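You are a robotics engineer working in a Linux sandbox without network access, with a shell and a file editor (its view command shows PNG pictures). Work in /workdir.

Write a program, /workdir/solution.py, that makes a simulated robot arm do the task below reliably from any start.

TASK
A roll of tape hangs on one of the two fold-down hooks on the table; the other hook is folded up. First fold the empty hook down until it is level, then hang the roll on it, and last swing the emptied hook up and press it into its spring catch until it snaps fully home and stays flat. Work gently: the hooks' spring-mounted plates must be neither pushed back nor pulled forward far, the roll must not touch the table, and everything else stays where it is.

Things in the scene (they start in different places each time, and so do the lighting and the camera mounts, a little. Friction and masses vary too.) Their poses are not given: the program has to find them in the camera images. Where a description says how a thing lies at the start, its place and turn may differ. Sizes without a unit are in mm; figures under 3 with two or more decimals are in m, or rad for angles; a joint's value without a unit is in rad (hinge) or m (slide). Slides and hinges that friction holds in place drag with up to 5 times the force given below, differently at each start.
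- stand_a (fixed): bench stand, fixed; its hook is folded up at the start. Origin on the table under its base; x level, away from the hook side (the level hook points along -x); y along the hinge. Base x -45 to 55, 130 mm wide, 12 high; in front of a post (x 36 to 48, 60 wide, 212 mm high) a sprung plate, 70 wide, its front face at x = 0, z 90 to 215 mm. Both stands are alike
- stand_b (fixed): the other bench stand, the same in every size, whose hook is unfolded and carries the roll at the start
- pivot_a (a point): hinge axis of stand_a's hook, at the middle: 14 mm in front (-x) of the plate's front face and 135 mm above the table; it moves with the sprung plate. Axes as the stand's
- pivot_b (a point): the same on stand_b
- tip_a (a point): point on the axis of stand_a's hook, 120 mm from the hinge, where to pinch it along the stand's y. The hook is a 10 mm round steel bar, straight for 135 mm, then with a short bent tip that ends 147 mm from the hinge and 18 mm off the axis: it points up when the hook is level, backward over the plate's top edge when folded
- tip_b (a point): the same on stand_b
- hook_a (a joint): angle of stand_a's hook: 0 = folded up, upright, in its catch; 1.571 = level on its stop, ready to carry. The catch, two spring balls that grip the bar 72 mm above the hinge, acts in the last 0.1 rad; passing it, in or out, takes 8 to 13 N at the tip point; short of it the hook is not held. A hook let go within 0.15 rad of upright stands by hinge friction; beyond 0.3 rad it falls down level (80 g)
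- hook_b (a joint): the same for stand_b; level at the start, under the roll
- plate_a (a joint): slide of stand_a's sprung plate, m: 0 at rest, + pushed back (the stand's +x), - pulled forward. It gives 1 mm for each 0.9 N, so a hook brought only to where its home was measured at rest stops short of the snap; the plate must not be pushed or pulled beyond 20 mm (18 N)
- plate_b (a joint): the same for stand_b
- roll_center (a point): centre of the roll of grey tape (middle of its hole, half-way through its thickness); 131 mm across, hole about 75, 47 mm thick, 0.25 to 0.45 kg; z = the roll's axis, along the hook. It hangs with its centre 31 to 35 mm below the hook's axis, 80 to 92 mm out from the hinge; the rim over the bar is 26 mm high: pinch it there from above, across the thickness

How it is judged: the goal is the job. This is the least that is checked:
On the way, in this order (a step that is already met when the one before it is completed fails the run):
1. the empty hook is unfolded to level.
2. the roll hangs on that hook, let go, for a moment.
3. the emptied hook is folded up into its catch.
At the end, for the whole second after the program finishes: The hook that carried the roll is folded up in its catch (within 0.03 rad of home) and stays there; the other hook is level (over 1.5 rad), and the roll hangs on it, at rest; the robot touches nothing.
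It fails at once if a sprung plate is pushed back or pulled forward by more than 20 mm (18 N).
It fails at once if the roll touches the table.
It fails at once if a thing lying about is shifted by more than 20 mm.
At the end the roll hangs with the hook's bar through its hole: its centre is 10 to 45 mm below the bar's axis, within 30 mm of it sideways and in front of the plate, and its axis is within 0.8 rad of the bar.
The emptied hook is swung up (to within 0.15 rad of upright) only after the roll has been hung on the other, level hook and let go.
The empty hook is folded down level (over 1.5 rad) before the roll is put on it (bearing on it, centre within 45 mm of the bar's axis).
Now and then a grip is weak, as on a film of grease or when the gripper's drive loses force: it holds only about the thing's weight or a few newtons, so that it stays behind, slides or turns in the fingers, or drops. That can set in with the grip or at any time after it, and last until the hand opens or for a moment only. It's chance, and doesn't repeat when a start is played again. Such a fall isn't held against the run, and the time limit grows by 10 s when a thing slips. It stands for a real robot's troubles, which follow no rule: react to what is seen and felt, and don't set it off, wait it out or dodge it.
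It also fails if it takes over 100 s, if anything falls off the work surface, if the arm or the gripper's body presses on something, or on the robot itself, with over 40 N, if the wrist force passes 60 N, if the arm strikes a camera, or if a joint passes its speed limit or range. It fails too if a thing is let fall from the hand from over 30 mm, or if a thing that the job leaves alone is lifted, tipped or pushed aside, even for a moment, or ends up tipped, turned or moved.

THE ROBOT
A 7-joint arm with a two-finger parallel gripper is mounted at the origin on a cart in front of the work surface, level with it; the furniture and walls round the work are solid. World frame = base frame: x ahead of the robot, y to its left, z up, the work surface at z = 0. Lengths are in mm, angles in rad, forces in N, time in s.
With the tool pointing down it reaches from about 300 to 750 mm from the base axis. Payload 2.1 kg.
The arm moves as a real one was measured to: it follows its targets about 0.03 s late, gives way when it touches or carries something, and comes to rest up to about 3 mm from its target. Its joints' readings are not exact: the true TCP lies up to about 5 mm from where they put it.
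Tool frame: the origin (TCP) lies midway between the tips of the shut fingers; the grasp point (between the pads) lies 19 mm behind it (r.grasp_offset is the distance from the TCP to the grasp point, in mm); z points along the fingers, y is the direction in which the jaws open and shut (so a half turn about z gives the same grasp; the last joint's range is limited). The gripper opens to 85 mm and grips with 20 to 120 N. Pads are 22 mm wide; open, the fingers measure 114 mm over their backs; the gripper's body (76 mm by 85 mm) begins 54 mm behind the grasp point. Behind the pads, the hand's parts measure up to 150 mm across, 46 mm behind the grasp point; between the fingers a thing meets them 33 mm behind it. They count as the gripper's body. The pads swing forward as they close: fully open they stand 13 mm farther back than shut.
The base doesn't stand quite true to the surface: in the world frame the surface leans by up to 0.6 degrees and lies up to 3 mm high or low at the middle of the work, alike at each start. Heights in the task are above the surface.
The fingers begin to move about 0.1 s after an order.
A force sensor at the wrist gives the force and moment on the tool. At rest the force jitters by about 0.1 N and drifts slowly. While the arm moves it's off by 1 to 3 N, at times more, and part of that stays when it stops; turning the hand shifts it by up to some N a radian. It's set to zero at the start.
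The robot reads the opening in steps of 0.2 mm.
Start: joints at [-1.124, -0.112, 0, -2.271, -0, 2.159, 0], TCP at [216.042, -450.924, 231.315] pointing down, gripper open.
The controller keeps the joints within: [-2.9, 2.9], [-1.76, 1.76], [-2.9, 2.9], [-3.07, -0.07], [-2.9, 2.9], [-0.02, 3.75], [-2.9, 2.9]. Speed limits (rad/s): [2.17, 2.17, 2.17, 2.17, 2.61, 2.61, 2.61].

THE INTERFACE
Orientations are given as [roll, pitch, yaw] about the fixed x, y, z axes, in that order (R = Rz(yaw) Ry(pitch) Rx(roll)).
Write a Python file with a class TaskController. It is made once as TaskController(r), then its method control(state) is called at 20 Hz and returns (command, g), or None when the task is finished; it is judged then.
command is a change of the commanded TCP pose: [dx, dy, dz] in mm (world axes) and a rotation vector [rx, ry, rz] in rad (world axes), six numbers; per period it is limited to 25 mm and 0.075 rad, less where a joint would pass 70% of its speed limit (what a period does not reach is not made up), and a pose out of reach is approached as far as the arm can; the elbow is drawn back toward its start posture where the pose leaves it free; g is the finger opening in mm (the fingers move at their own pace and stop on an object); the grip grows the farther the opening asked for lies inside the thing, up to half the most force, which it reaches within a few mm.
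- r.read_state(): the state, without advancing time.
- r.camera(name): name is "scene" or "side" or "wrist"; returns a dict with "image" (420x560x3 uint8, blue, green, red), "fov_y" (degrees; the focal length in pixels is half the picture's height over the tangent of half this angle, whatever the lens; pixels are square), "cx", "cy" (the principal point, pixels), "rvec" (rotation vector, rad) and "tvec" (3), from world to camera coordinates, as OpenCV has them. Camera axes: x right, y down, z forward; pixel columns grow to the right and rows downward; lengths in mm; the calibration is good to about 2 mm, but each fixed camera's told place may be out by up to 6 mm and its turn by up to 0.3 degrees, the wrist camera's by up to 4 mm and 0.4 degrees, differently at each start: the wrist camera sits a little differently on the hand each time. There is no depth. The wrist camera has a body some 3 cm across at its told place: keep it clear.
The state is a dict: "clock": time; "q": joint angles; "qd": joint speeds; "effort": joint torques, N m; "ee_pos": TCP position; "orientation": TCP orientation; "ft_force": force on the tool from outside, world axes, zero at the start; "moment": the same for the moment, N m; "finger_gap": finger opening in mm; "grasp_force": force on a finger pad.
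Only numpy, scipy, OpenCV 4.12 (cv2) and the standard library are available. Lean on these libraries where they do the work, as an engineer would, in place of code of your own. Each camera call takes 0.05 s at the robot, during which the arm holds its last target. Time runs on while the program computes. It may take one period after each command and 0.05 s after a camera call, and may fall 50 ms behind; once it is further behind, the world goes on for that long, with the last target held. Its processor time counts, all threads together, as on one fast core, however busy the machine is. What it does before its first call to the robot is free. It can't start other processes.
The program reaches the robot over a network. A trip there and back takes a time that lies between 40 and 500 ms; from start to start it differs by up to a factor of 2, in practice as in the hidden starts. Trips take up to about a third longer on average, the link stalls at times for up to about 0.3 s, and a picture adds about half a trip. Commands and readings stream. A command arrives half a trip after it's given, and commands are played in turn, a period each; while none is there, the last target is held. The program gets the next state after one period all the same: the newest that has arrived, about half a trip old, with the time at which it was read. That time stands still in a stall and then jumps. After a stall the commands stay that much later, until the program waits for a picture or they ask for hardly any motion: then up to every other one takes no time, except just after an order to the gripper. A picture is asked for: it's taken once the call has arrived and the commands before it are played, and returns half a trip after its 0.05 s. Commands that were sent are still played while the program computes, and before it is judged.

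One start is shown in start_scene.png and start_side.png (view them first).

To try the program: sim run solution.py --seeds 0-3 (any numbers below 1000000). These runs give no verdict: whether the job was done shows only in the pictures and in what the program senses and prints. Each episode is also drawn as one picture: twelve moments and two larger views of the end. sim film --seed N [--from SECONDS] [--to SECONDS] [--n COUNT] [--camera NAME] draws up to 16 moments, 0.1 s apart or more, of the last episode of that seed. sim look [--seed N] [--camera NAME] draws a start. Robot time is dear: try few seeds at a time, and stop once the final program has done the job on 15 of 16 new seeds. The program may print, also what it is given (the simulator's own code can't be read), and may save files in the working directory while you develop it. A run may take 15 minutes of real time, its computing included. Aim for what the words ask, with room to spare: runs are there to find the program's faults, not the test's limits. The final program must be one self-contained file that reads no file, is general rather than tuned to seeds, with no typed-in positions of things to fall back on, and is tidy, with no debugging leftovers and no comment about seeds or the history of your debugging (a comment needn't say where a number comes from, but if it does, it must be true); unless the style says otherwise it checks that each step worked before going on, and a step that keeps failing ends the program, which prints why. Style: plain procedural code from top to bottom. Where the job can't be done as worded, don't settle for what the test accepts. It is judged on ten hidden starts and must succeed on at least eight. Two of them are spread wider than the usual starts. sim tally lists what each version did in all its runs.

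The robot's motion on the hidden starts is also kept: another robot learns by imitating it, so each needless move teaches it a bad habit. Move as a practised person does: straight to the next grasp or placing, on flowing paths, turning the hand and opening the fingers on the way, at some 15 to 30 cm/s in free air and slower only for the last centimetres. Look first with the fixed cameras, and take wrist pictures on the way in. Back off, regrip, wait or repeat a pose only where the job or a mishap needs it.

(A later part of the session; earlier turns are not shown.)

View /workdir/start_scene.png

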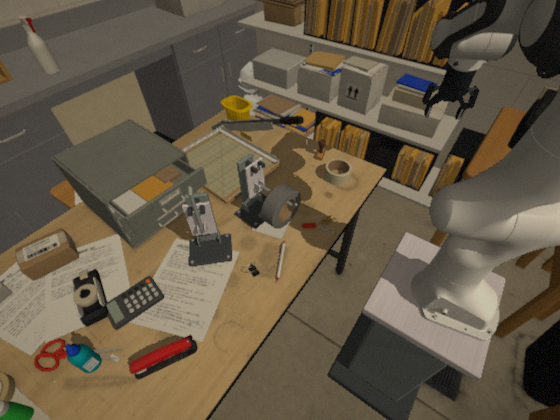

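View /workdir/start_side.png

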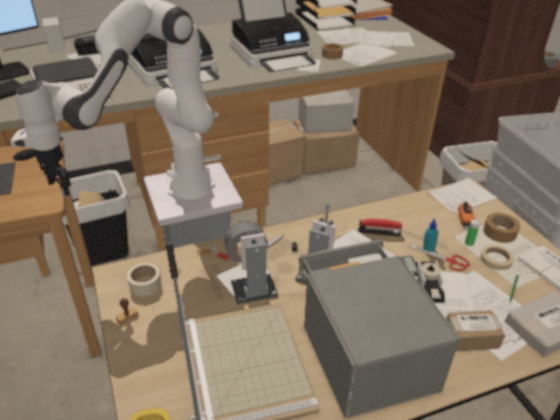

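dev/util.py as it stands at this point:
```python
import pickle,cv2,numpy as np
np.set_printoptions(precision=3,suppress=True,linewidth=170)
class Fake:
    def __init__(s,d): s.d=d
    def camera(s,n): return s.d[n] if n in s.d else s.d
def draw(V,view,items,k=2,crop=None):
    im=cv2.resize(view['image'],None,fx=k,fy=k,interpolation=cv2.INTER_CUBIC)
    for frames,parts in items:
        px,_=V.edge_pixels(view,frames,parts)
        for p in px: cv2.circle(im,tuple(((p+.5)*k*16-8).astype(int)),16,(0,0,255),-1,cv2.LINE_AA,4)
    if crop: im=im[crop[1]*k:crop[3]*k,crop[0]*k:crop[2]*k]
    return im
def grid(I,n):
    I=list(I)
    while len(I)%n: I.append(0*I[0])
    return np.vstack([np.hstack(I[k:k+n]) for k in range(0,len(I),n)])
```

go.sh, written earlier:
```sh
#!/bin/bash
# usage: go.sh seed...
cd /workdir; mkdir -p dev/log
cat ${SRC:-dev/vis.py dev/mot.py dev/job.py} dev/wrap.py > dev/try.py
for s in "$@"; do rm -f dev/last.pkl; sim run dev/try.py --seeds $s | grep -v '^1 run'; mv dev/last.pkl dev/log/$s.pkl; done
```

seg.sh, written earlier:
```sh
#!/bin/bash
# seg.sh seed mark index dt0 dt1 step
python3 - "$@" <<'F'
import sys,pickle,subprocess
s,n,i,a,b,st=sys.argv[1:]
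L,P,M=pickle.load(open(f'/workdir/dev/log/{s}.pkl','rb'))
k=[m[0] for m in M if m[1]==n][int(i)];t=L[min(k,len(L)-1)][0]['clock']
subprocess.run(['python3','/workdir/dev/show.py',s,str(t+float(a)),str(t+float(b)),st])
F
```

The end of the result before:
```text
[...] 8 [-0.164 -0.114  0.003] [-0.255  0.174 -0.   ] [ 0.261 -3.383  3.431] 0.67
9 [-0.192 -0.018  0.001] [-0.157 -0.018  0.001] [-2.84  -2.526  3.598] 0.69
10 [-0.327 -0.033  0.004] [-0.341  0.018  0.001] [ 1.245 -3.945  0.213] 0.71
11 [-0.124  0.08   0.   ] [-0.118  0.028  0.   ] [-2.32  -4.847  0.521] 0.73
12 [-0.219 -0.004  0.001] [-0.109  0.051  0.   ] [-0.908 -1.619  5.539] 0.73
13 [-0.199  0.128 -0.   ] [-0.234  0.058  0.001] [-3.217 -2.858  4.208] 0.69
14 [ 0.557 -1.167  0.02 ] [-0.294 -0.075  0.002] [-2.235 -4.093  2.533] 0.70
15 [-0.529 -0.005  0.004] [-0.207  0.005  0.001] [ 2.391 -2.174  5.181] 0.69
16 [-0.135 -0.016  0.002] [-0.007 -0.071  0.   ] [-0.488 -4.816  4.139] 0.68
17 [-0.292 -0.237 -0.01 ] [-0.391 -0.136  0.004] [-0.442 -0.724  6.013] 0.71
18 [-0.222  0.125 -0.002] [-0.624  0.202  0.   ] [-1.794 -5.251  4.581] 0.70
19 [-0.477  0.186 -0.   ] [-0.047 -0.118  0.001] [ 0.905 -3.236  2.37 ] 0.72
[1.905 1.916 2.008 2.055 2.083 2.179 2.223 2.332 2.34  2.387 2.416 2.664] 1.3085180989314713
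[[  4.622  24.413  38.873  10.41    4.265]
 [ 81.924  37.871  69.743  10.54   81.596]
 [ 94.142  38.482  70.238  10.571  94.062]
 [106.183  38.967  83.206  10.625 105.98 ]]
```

```bash
cd /workdir; export SRC=solution.py; FL=' (close|pull|open|carry|swing|press)$|printed'
F="('pull',0,1.1,16,1),('carry',0,0.05,46.7,0),('swing',0,1.85,16,1)" dev/go.sh 16 | grep -v -E "$FL"
F="('carry',0,2.35,53,1)" dev/go.sh 17 | grep -v -E "$FL"
```

```text
seed 16: ran (37.28 s, 1.17 s of it while the program computed)
  peaks (forces smoothed over 0.04 s; joint_speed as a share of its limit): {'wrist_N': 8.29, 'joint_speed': 0.54}
    FAULT ('pull', 0, 1.1, 16, 1) 6.3667
    the hook was not held all the way down
    the hook stands at 1.56 rad
    the empty hook lies level on its stop
    FAULT ('carry', 0, 0.05, 46.7, 0) 13.1667
    the roll did not get onto the other hook in the fingers
    the roll hangs on it, 89 mm from the hinge
    FAULT ('swing', 0, 1.85, 16, 1) 26.875
    the hook is not seen in its catch
    the hook stands at 0.13 rad
    pressed the hook with 7.9 N
    the emptied hook is in its catch, seen at 0.01 rad
seed 16 drawn, picture: /workdir/pics/film_41_16.png
seed 17: ran (21.21 s, 1.13 s of it while the program computed)
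  peaks (forces smoothed over 0.04 s; joint_speed as a share of its limit): {'wrist_N': 9.17, 'joint_speed': 0.42}
    the empty hook lies level on its stop
    FAULT ('carry', 0, 2.35, 53, 1) 15.2917
    the roll did not get onto the other hook in the fingers
    stopped: the roll fell and hangs on neither hook
seed 17 drawn, picture: /workdir/pics/film_42_17.png
```

```bash
cd /workdir; sim film --seed 17 --from 15.2 --to 16.7 --n 12 --camera scene; dev/seg.sh 17 carry 0 2.1 3.0 1; dev/seg.sh 16 carry 0 0 2.2 2
```

```text
picture: /workdir/pics/part_1_17.png
15.14 cmd [-242.4  240.7  193.0] ee [-246.8  162.0  191.7] F [   1.4   -3.7   -2.6] M [  -4.7   -0.4   -0.1] g 38 45.5 64
15.19 cmd [-240.3  251.5  193.0] ee [-247.9  176.4  191.9] F [  -0.4   -0.1   -2.8] M [  -0.5   -0.1   -0.0] g 38 45.5 64
15.23 cmd [-237.6  262.2  192.9] ee [-248.8  188.8  192.3] F [  -0.6    2.3   -2.1] M [   2.1    0.1    0.1] g 38 45.5 64
15.29 cmd [-234.4  272.7  192.8] ee [-249.3  204.2  192.8] F [  -1.3    1.3   -2.2] M [   3.3    1.0    0.1] g 38 45.5 64
15.34 cmd [-230.4  282.9  192.6] ee [-248.6  214.7  192.9] F [  -0.3    1.1   -2.2] M [   1.7    0.9   -0.2] g 38 45.5 64
15.39 cmd [-225.5  292.8  192.3] ee [-247.0  223.9  192.9] F [  -0.4   -0.8   -2.6] M [   0.1    0.3    0.1] g 38 45.5 64
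15.45 cmd [-219.5  301.8  191.7] ee [-244.5  234.9  192.6] F [   0.2   -1.0   -1.7] M [  -0.9   -0.1    0.1] g 38 45.5 64
15.49 cmd [-212.2  309.2  191.0] ee [-242.6  243.5  192.4] F [   0.5   -0.8   -2.5] M [  -0.8   -0.2    0.0] g 38 45.5 64
15.55 cmd [-203.9  314.4  190.0] ee [-239.7  256.5  192.2] F [  -0.0    0.0   -2.8] M [  -0.2    0.1    0.0] g 38 45.5 64
15.60 cmd [-194.8  317.1  189.1] ee [-237.0  268.1  192.2] F [  -0.5    0.7   -2.5] M [   0.6    0.5    0.1] g 38 45.5 64
15.64 cmd [-185.0  317.4  188.4] ee [-234.3  277.5  192.1] F [  -0.7    0.4   -2.4] M [   1.0    0.9   -0.0] g 38 46.2 38
-- open
15.70 cmd [-185.0  317.4  188.4] ee [-229.2  289.9  192.4] F [  -1.3    0.4   -0.2] M [   0.9    0.9   -0.0] g 64 38.1 0
15.74 cmd [-185.0  317.4  188.4] ee [-224.3  297.8  192.8] F [   0.0    1.5    1.3] M [   1.1    0.5    0.1] g 64 53.0 0
15.78 cmd [-185.0  317.4  188.4] ee [-218.8  304.7  192.9] F [  -0.1    0.5    0.8] M [   0.7    0.3   -0.1] g 64 53.0 0
15.85 cmd [-185.0  317.4  188.4] ee [-208.6  313.6  191.8] F [   0.2    2.2    0.6] M [   2.0    0.7   -0.1] g 64 53.0 0
15.89 cmd [-185.0  317.4  188.8] ee [-201.3  317.3  190.6] F [  -0.2    2.2   -0.2] M [   2.4    0.5    0.2] g 64 53.0 0
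15.93 cmd [-185.0  317.3  189.9] ee [-193.2  318.9  189.2] F [  -0.1    2.2   -0.9] M [   2.6    0.4    0.1] g 64 53.0 0
16.00 cmd [-185.0  317.3  192.4] ee [-182.5  317.9  187.0] F [   3.7    0.9   -0.3] M [   0.6   -4.2   -0.0] g 64 53.0 0
-- carry
13.17 cmd [ -99.5    0.9  147.4] ee [ -99.4   -0.8  147.5] F [   0.3    0.9    0.5] M [   0.6   -1.1    0.1] g 38 45.7 64
13.24 cmd [ -99.6    0.8  149.5] ee [ -99.5   -0.8  147.4] F [   0.5    0.9    1.8] M [  -0.4   -1.2    0.1] g 38 45.7 64
13.36 cmd [ -99.7    0.7  152.0] ee [ -99.5   -0.7  147.4] F [   0.5    0.7    1.7] M [  -0.4   -1.3    0.1] g 38 45.7 64
13.47 cmd [ -99.8    0.7  152.4] ee [ -99.4   -0.7  147.5] F [   0.5    0.5   -1.9] M [  -1.2   -1.0    0.2] g 38 46.4 25
13.57 cmd [ -99.8    0.7  150.4] ee [ -99.4   -0.8  147.7] F [   0.7    0.2   -2.5] M [  -1.2   -1.2    0.2] g 38 46.8 8
13.67 cmd [ -99.8    0.7  148.4] ee [ -99.6   -1.1  150.0] F [   0.4    0.6   -2.5] M [  -1.1   -0.9    0.2] g 38 46.8 8
13.77 cmd [ -99.8    0.7  146.4] ee [ -99.9   -1.1  151.5] F [   0.5    0.6   -2.2] M [  -0.7   -1.5    0.1] g 38 46.8 8
13.86 cmd [ -99.8    0.7  145.1] ee [-100.8   -1.4  149.6] F [  -0.0    0.6   -2.6] M [  -1.0   -0.6    0.2] g 38 46.8 8
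-- open
13.96 cmd [ -99.8    0.7  144.1] ee [-100.9   -1.6  147.2] F [  -0.4   -0.5    3.7] M [  -4.1    1.8    0.2] g 64 46.8 9
14.06 cmd [ -99.8    0.7  144.1] ee [-100.3   -1.6  147.4] F [  -0.9   -0.4    2.3] M [  -3.2    2.3    0.3] g 64 46.8 8
14.16 cmd [ -99.8    0.7  144.6] ee [-100.4   -1.6  147.2] F [  -0.9   -0.4    4.5] M [  -3.4    2.5    0.2] g 64 46.8 9
14.26 cmd [ -99.8    0.7  148.2] ee [-100.2   -1.6  147.2] F [   0.2    0.4    1.1] M [  -1.3   -0.9    0.1] g 64 47.2 0
14.36 cmd [ -99.8    0.7  157.7] ee [-100.5   -1.4  145.2] F [  -0.2    1.0   -0.1] M [  -1.0   -0.5    0.1] g 64 61.1 0
14.47 cmd [ -99.8    0.7  173.9] ee [-100.2   -1.2  144.5] F [  -0.3    0.8   -0.7] M [  -1.1   -0.3    0.1] g 64 64.0 0
14.56 cmd [ -99.8    0.6  195.7] ee [ -99.0   -0.8  147.8] F [   0.5    0.5   -1.7] M [  -0.9   -1.1    0.2] g 64 64.0 0
14.66 cmd [ -99.7    0.5  216.1] ee [ -98.7   -0.9  158.6] F [   0.1    0.8   -1.7] M [  -1.0   -0.8    0.2] g 64 64.0 0
14.75 cmd [ -99.7    0.4  230.3] ee [ -98.6   -0.8  176.2] F [   0.8    1.2   -1.6] M [  -0.8   -0.8    0.1] g 64 64.0 0
14.86 cmd [ -99.6    0.2  238.0] ee [ -98.8   -0.9  202.5] F [   0.4    0.7    0.3] M [  -1.0   -0.9    0.1] g 64 64.0 0
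14.97 cmd [ -99.5    0.0  240.0] ee [ -99.5   -1.3  225.3] F [   0.4   -0.4    1.7] M [  -0.8   -0.7    0.2] g 64 64.0 0
-- a
15.07 cmd [ -99.5   -0.2  239.8] ee [ -99.7   -1.7  236.5] F [  -0.2    0.7    1.8] M [  -1.1   -0.8    0.2] g 64 64.0 0
```

```bash
cd /workdir; export SRC=solution.py; FL=' (close|pull|open|carry|swing|press)$|printed'
F="('carry',0,3.15,53,1)" dev/go.sh 17 | grep -v -E "$FL"; sim run solution.py --seeds 100-103
```

```text
seed 17: ran (28.92 s, 0.76 s of it while the program computed)
  peaks (forces smoothed over 0.04 s; joint_speed as a share of its limit): {'wrist_N': 9.3, 'joint_speed': 0.44}
    the empty hook lies level on its stop
    FAULT ('carry', 0, 3.15, 53, 1) 16.2667
    the roll did not get onto the other hook in the fingers
    the roll hangs on it, 87 mm from the hinge
    pressed the hook with 8.2 N
    the emptied hook is in its catch, seen at 0.00 rad
seed 17 drawn, picture: /workdir/pics/film_43_17.png
seed 100: ran (30.54 s, 0.72 s of it while the program computed)
  peaks (forces smoothed over 0.04 s; joint_speed as a share of its limit): {'wrist_N': 8.9, 'joint_speed': 0.48}
  printed:
    the empty hook lies level on its stop
    the roll hangs on it, 87 mm from the hinge
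    pressed the hook with 8.7 N
    the emptied hook is in its catch, seen at 0.00 rad
seed 101: ran (26.02 s, 0.82 s of it while the program computed)
  peaks (forces smoothed over 0.04 s; joint_speed as a share of its limit): {'wrist_N': 8.0, 'joint_speed': 0.5}
  printed:
    the empty hook lies level on its stop
    the roll hangs on it, 89 mm from the hinge
    pressed the hook with 6.6 N
    the emptied hook is in its catch, seen at 0.00 rad
seed 102: ran (29.65 s, 0.85 s of it while the program computed)
  peaks (forces smoothed over 0.04 s; joint_speed as a share of its limit): {'wrist_N': 8.66, 'joint_speed': 0.46}
  printed:
    the empty hook lies level on its stop
    the roll hangs on it, 89 mm from the hinge
    pressed the hook with 8.5 N
    the emptied hook is in its catch, seen at 0.01 rad
seed 103: ran (28.56 s, 0.82 s of it while the program computed)
  peaks (forces smoothed over 0.04 s; joint_speed as a share of its limit): {'wrist_N': 9.0, 'joint_speed': 0.49}
  printed:
    the empty hook lies level on its stop
    the roll hangs on it, 89 mm from the hinge
    pressed the hook with 7.8 N
    the emptied hook is in its catch, seen at 0.00 rad
seed 100 drawn, picture: /workdir/pics/film_47_100.png
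seed 101 drawn, picture: /workdir/pics/film_47_101.png
seed 102 drawn, picture: /workdir/pics/film_47_102.png
seed 103 drawn, picture: /workdir/pics/film_47_103.png
4 run
```

View /workdir/pics/film_47_100.png

```bash
cd /workdir; sim run solution.py --seeds 104-109 | grep -v printed
```

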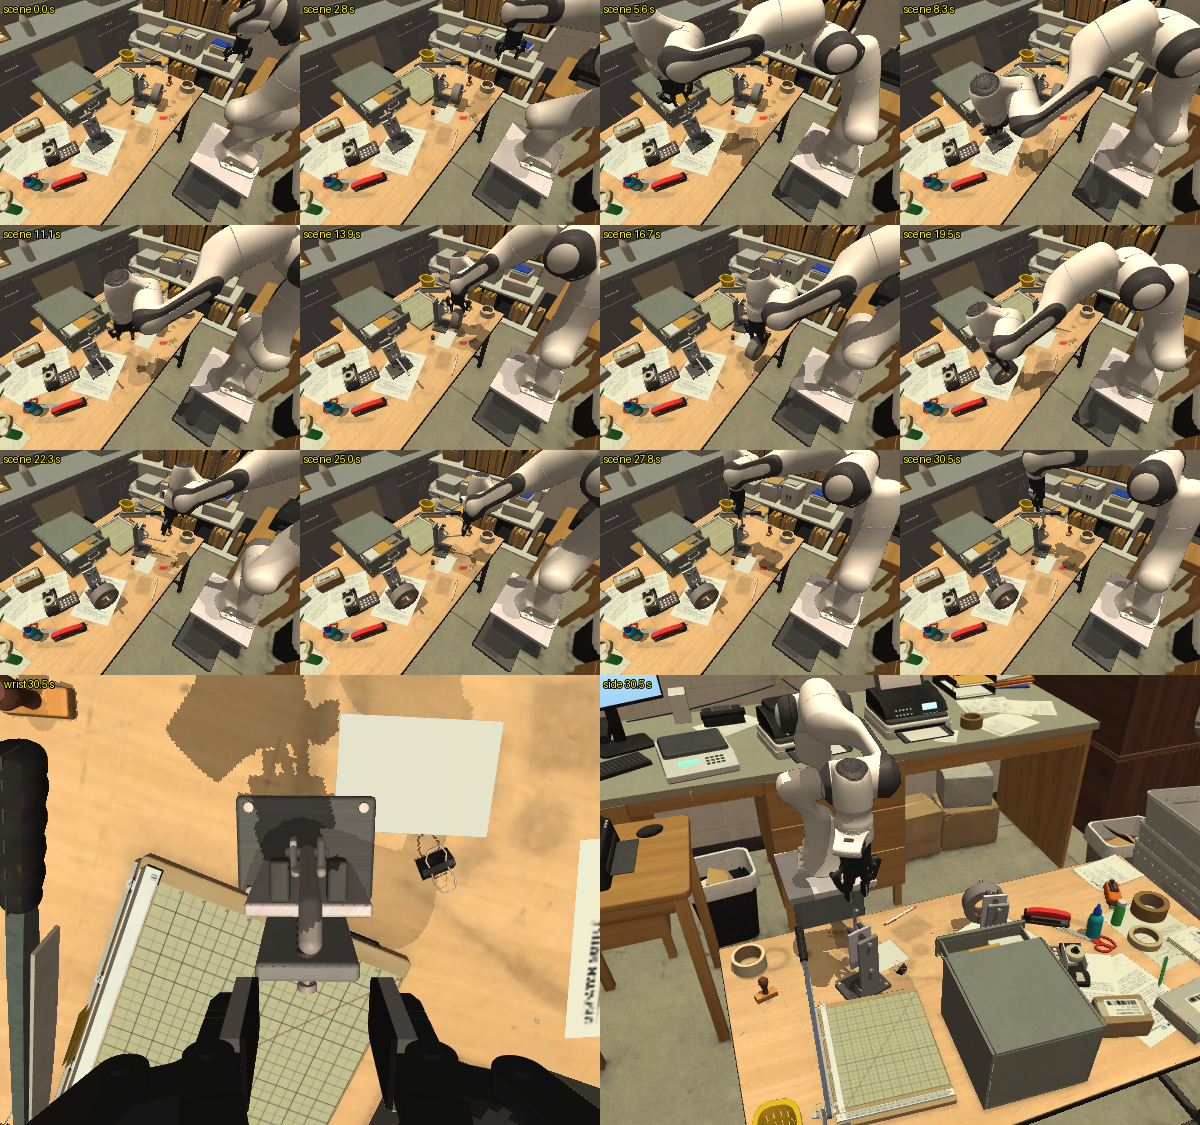

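```text
seed 104: ran (29.37 s, 0.8 s of it while the program computed)
  peaks (forces smoothed over 0.04 s; joint_speed as a share of its limit): {'wrist_N': 10.1, 'joint_speed': 0.46}
    the empty hook lies level on its stop
    the roll hangs on it, 89 mm from the hinge
    pressed the hook with 9.7 N
    the emptied hook is in its catch, seen at 0.00 rad
seed 105: ran (30.42 s, 0.78 s of it while the program computed)
  peaks (forces smoothed over 0.04 s; joint_speed as a share of its limit): {'wrist_N': 8.74, 'joint_speed': 0.46}
    the empty hook lies level on its stop
    the roll hangs on it, 89 mm from the hinge
    pressed the hook with 8.0 N
    the emptied hook is in its catch, seen at 0.01 rad
seed 106: ran (28.58 s, 0.72 s of it while the program computed)
  peaks (forces smoothed over 0.04 s; joint_speed as a share of its limit): {'wrist_N': 8.8, 'joint_speed': 0.6}
    the empty hook lies level on its stop
    the roll hangs on it, 91 mm from the hinge
    pressed the hook with 9.3 N
    the emptied hook is in its catch, seen at 0.00 rad
seed 107: ran (27.47 s, 0.82 s of it while the program computed)
  peaks (forces smoothed over 0.04 s; joint_speed as a share of its limit): {'wrist_N': 8.36, 'joint_speed': 0.45}
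    the empty hook lies level on its stop
    the roll hangs on it, 90 mm from the hinge
    pressed the hook with 7.9 N
    the emptied hook is in its catch, seen at 0.00 rad
seed 108: ran (29.14 s, 0.79 s of it while the program computed)
  peaks (forces smoothed over 0.04 s; joint_speed as a share of its limit): {'wrist_N': 12.09, 'joint_speed': 0.45}
    the empty hook lies level on its stop
    the roll hangs on it, 90 mm from the hinge
    pressed the hook with 11.7 N
    the emptied hook is in its catch, seen at 0.01 rad
seed 109: ran (28.25 s, 0.78 s of it while the program computed)
  peaks (forces smoothed over 0.04 s; joint_speed as a share of its limit): {'wrist_N': 9.17, 'joint_speed': 0.61}
    the empty hook lies level on its stop
    the roll hangs on it, 91 mm from the hinge
    pressed the hook with 6.7 N
    the emptied hook is in its catch, seen at 0.00 rad
seed 104 drawn, picture: /workdir/pics/film_53_104.png
seed 105 drawn, picture: /workdir/pics/film_53_105.png
seed 106 drawn, picture: /workdir/pics/film_53_106.png
seed 107 drawn, picture: /workdir/pics/film_53_107.png
seed 108 drawn, picture: /workdir/pics/film_53_108.png
seed 109 drawn, picture: /workdir/pics/film_53_109.png
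6 run
```

```bash
cd /workdir; sim run solution.py --seeds 110-115 | grep -v printed
```

```text
seed 110: ran (27.29 s, 0.89 s of it while the program computed)
  peaks (forces smoothed over 0.04 s; joint_speed as a share of its limit): {'wrist_N': 8.78, 'joint_speed': 0.48}
    the empty hook lies level on its stop
    the roll hangs on it, 92 mm from the hinge
    pressed the hook with 7.5 N
    the emptied hook is in its catch, seen at 0.00 rad
seed 111: ran (30.74 s, 0.93 s of it while the program computed)
  peaks (forces smoothed over 0.04 s; joint_speed as a share of its limit): {'wrist_N': 7.96, 'joint_speed': 0.49}
    the empty hook lies level on its stop
    the roll hangs on it, 88 mm from the hinge
    pressed the hook with 8.0 N
    the emptied hook is in its catch, seen at 0.00 rad
seed 112: ran (30.19 s, 0.91 s of it while the program computed)
  peaks (forces smoothed over 0.04 s; joint_speed as a share of its limit): {'wrist_N': 9.6, 'joint_speed': 0.73}
    the empty hook lies level on its stop
    the roll hangs on it, 87 mm from the hinge
    pressed the hook with 9.1 N
    the emptied hook is in its catch, seen at 0.01 rad
seed 113: ran (29.25 s, 1.04 s of it while the program computed)
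  peaks (forces smoothed over 0.04 s; joint_speed as a share of its limit): {'wrist_N': 12.13, 'joint_speed': 0.47}
    the empty hook lies level on its stop
    the roll hangs on it, 90 mm from the hinge
    pressed the hook with 11.6 N
    the emptied hook is in its catch, seen at 0.00 rad
seed 114: ran (27.81 s, 0.8 s of it while the program computed)
  peaks (forces smoothed over 0.04 s; joint_speed as a share of its limit): {'wrist_N': 8.84, 'joint_speed': 0.45}
    the empty hook lies level on its stop
    the roll hangs on it, 92 mm from the hinge
    pressed the hook with 8.2 N
    the emptied hook is in its catch, seen at 0.00 rad
seed 115: ran (30.78 s, 0.82 s of it while the program computed)
  peaks (forces smoothed over 0.04 s; joint_speed as a share of its limit): {'wrist_N': 12.96, 'joint_speed': 0.59}
    the empty hook lies level on its stop
    the roll hangs on it, 92 mm from the hinge
    pressed the hook with 11.6 N
    the emptied hook is in its catch, seen at 0.00 rad
seed 110 drawn, picture: /workdir/pics/film_59_110.png
seed 111 drawn, picture: /workdir/pics/film_59_111.png
seed 112 drawn, picture: /workdir/pics/film_59_112.png
seed 113 drawn, picture: /workdir/pics/film_59_113.png
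seed 114 drawn, picture: /workdir/pics/film_59_114.png
seed 115 drawn, picture: /workdir/pics/film_59_115.png
6 run
```

```bash
cd /workdir; python3 - <<'E'
import glob,cv2,numpy as np,sys
sys.path.insert(0,'dev');from util import grid
A=[];B=[]
for s in range(100,116):
    im=cv2.imread(glob.glob(f'pics/film_*_{s}.png')[0])
    w=cv2.resize(im[760:1030,200:420],(196,240));sd=im[850:1090,680:1200][:, :420]
    t=np.hstack([w,sd]).copy();cv2.putText(t,str(s),(4,18),0,.6,(0,0,255),2);A.append(t)
    f,l=im[45:225,0:225],im[495:675,900:1125]
    B.append(cv2.resize(np.hstack([l,cv2.convertScaleAbs(cv2.absdiff(f,l),alpha=3)]),None,fx=1.1,fy=1.1))
cv2.imwrite('dev/a.png',grid(A,3));cv2.imwrite('dev/b.png',grid(B,4))
E
sim tally | tail -8; grep -n -i -E 'seed|debug|open\(|pickle' solution.py; python3 -m pyflakes solution.py 2>&1 | head -3
```

View /workdir/dev/a.png

View /workdir/dev/b.png

```text
version 9, dev/try.py: 1 runs, on seeds 14; peak wrist force 9 N, highest fall 0 mm, largest shift of a thing to be left alone 0 mm
version 10, dev/try.py: 1 runs, on seeds 15; peak wrist force 10 N, highest fall 0 mm, largest shift of a thing to be left alone 0 mm
version 11, dev/try.py: 1 runs, on seeds 14; peak wrist force 9 N, highest fall 0 mm, largest shift of a thing to be left alone 0 mm
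version 12, dev/try.py: 1 runs, on seeds 15; peak wrist force 9 N, highest fall 700 mm, largest shift of a thing to be left alone 802 mm
version 13, dev/try.py: 1 runs, on seeds 16; peak wrist force 8 N, highest fall 0 mm, largest shift of a thing to be left alone 0 mm
version 14, dev/try.py: 1 runs, on seeds 17; peak wrist force 9 N, highest fall 604 mm, largest shift of a thing to be left alone 0 mm
version 15, dev/try.py: 1 runs, on seeds 17; peak wrist force 9 N, highest fall 5 mm, largest shift of a thing to be left alone 0 mm
version 16, solution.py as it stands: 16 runs, on seeds 100-115; peak wrist force 13 N, highest fall 0 mm, largest shift of a thing to be left alone 0 mm
```

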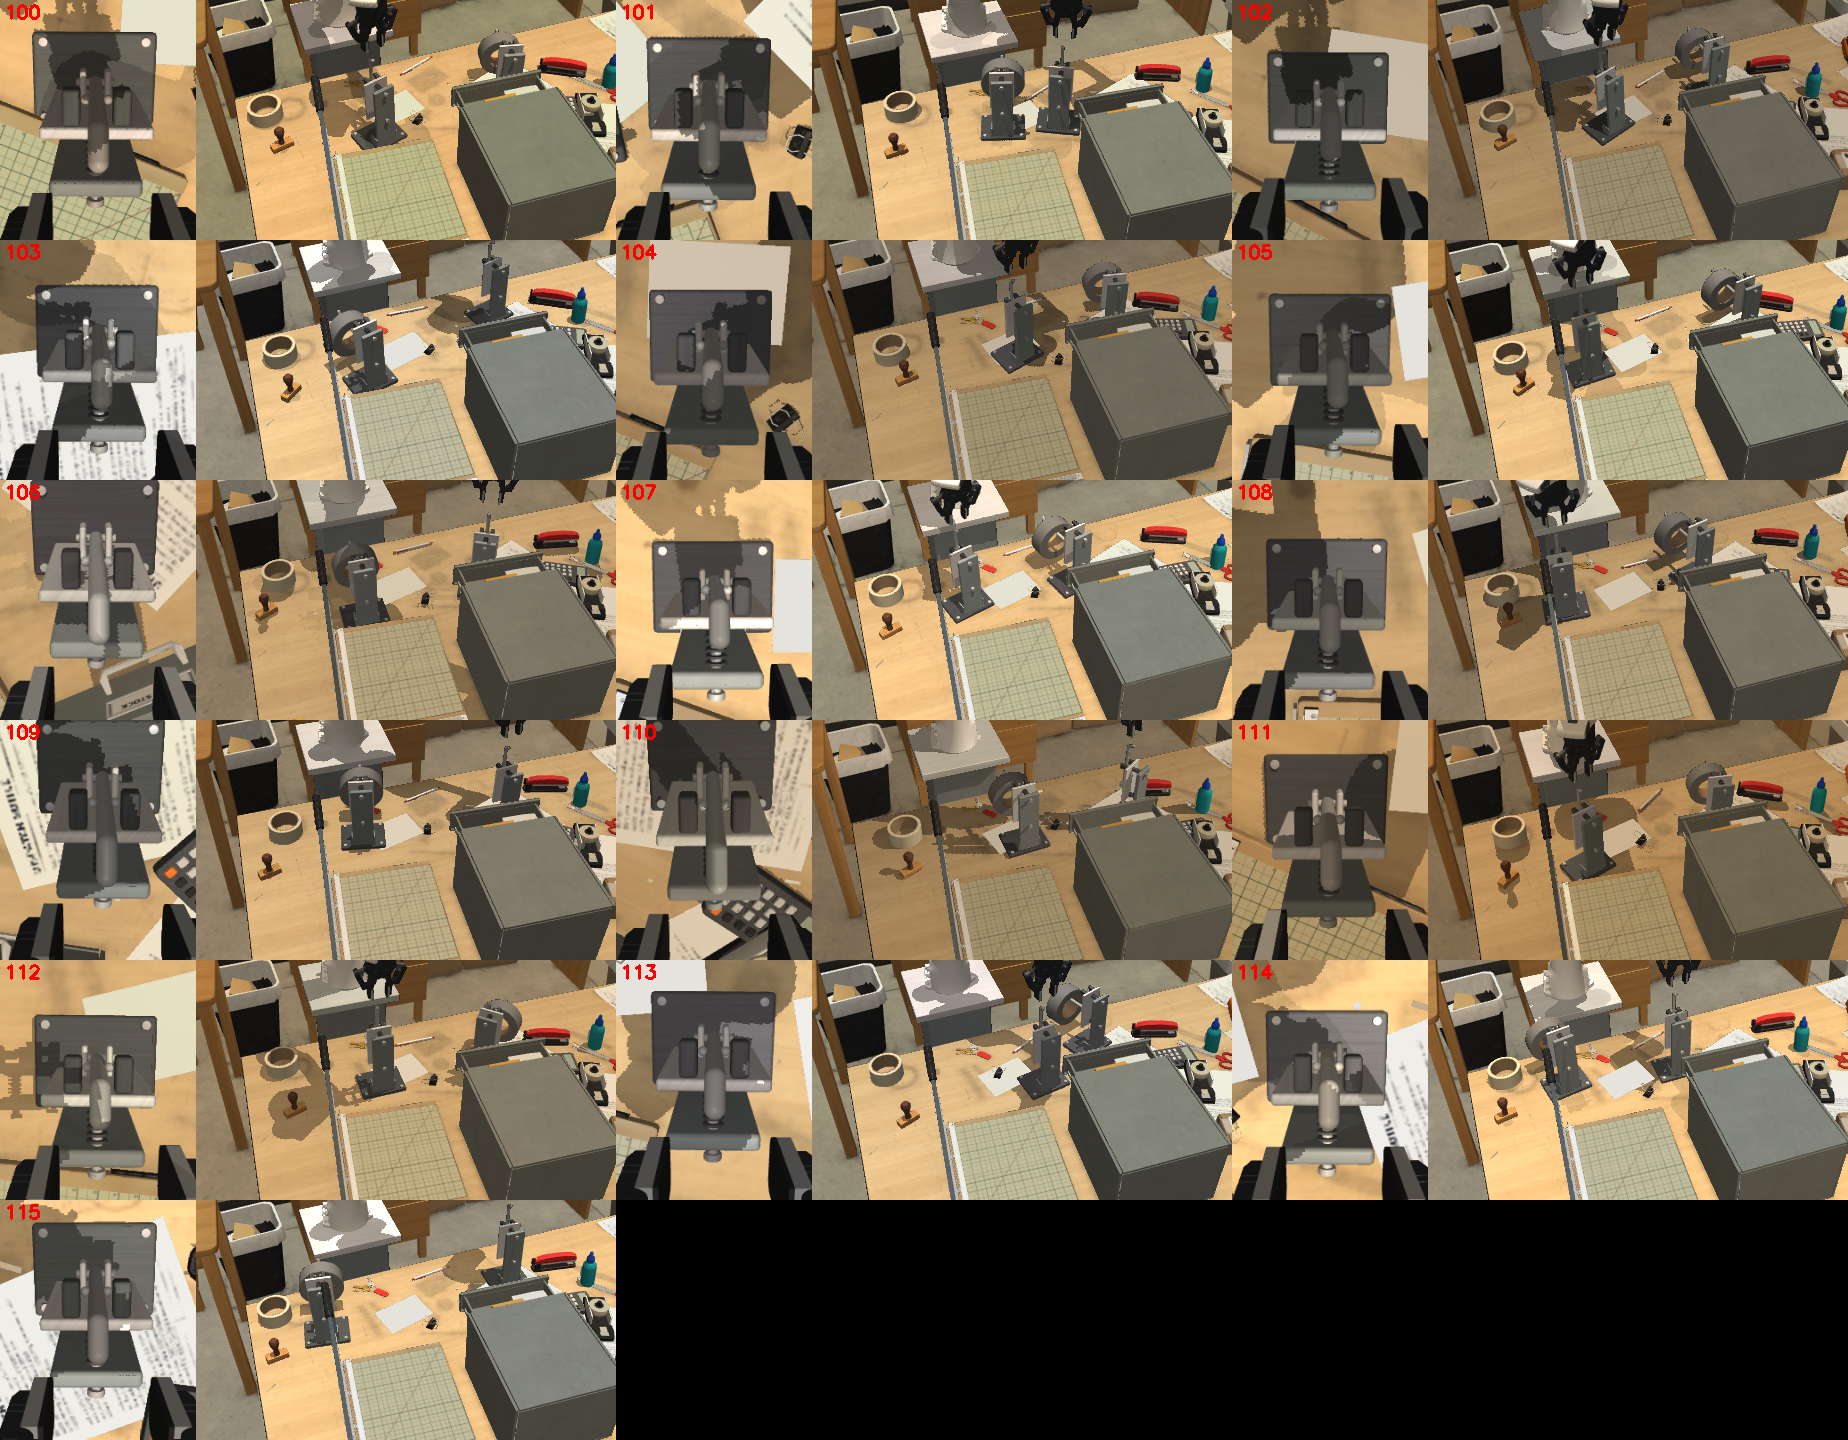

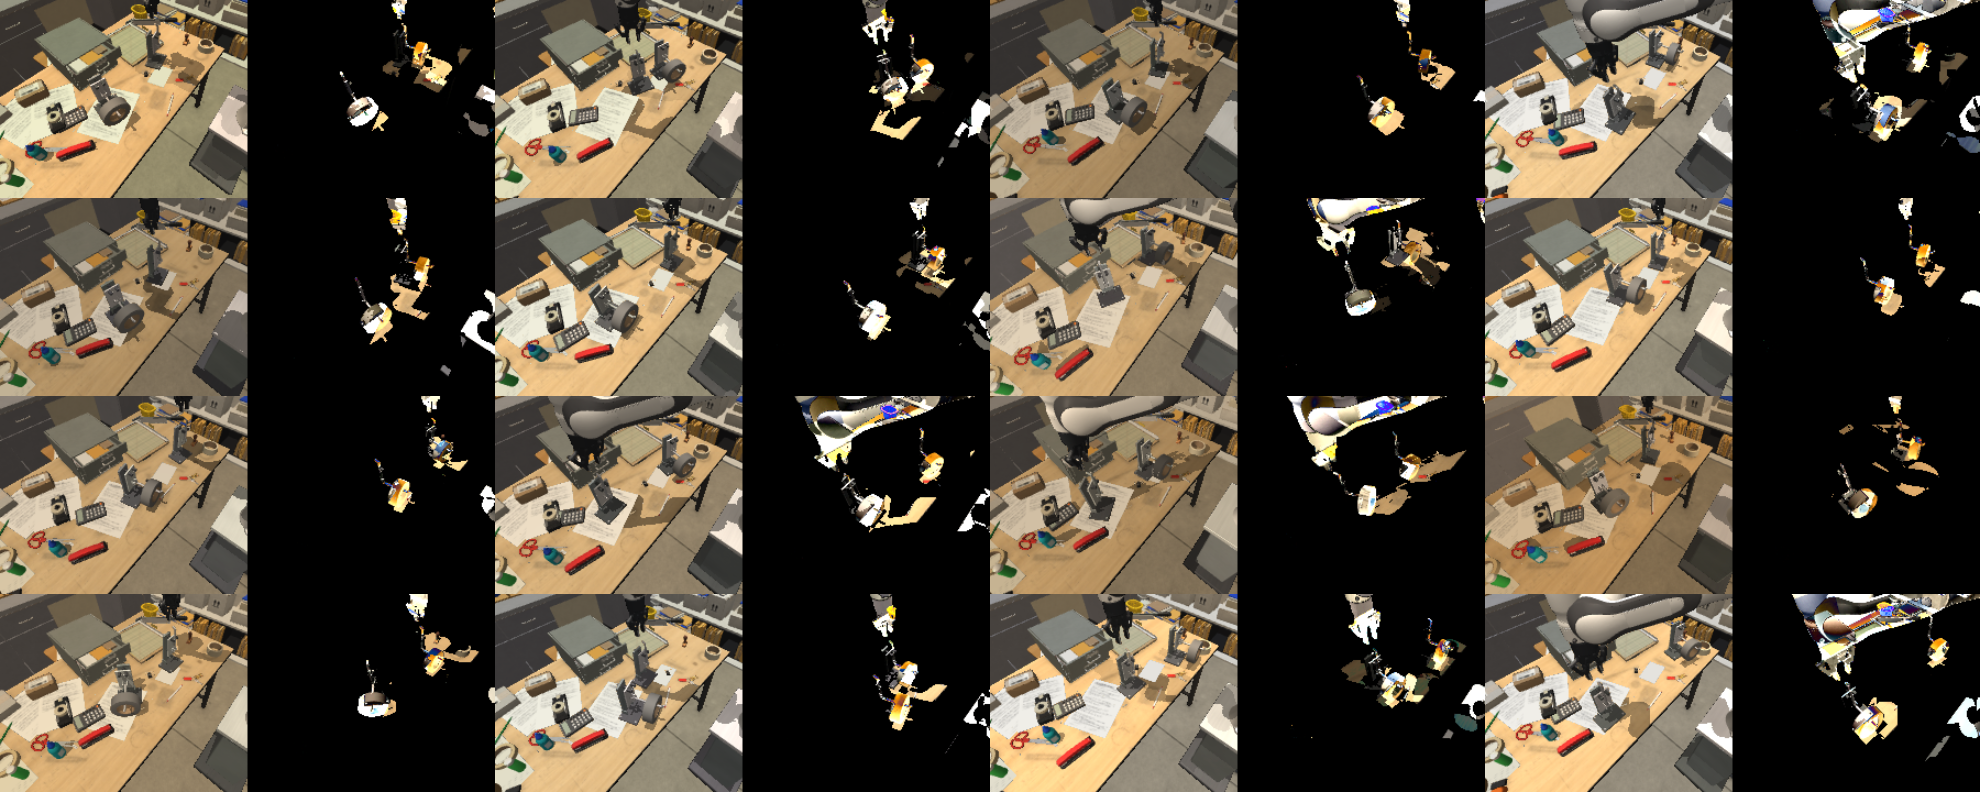

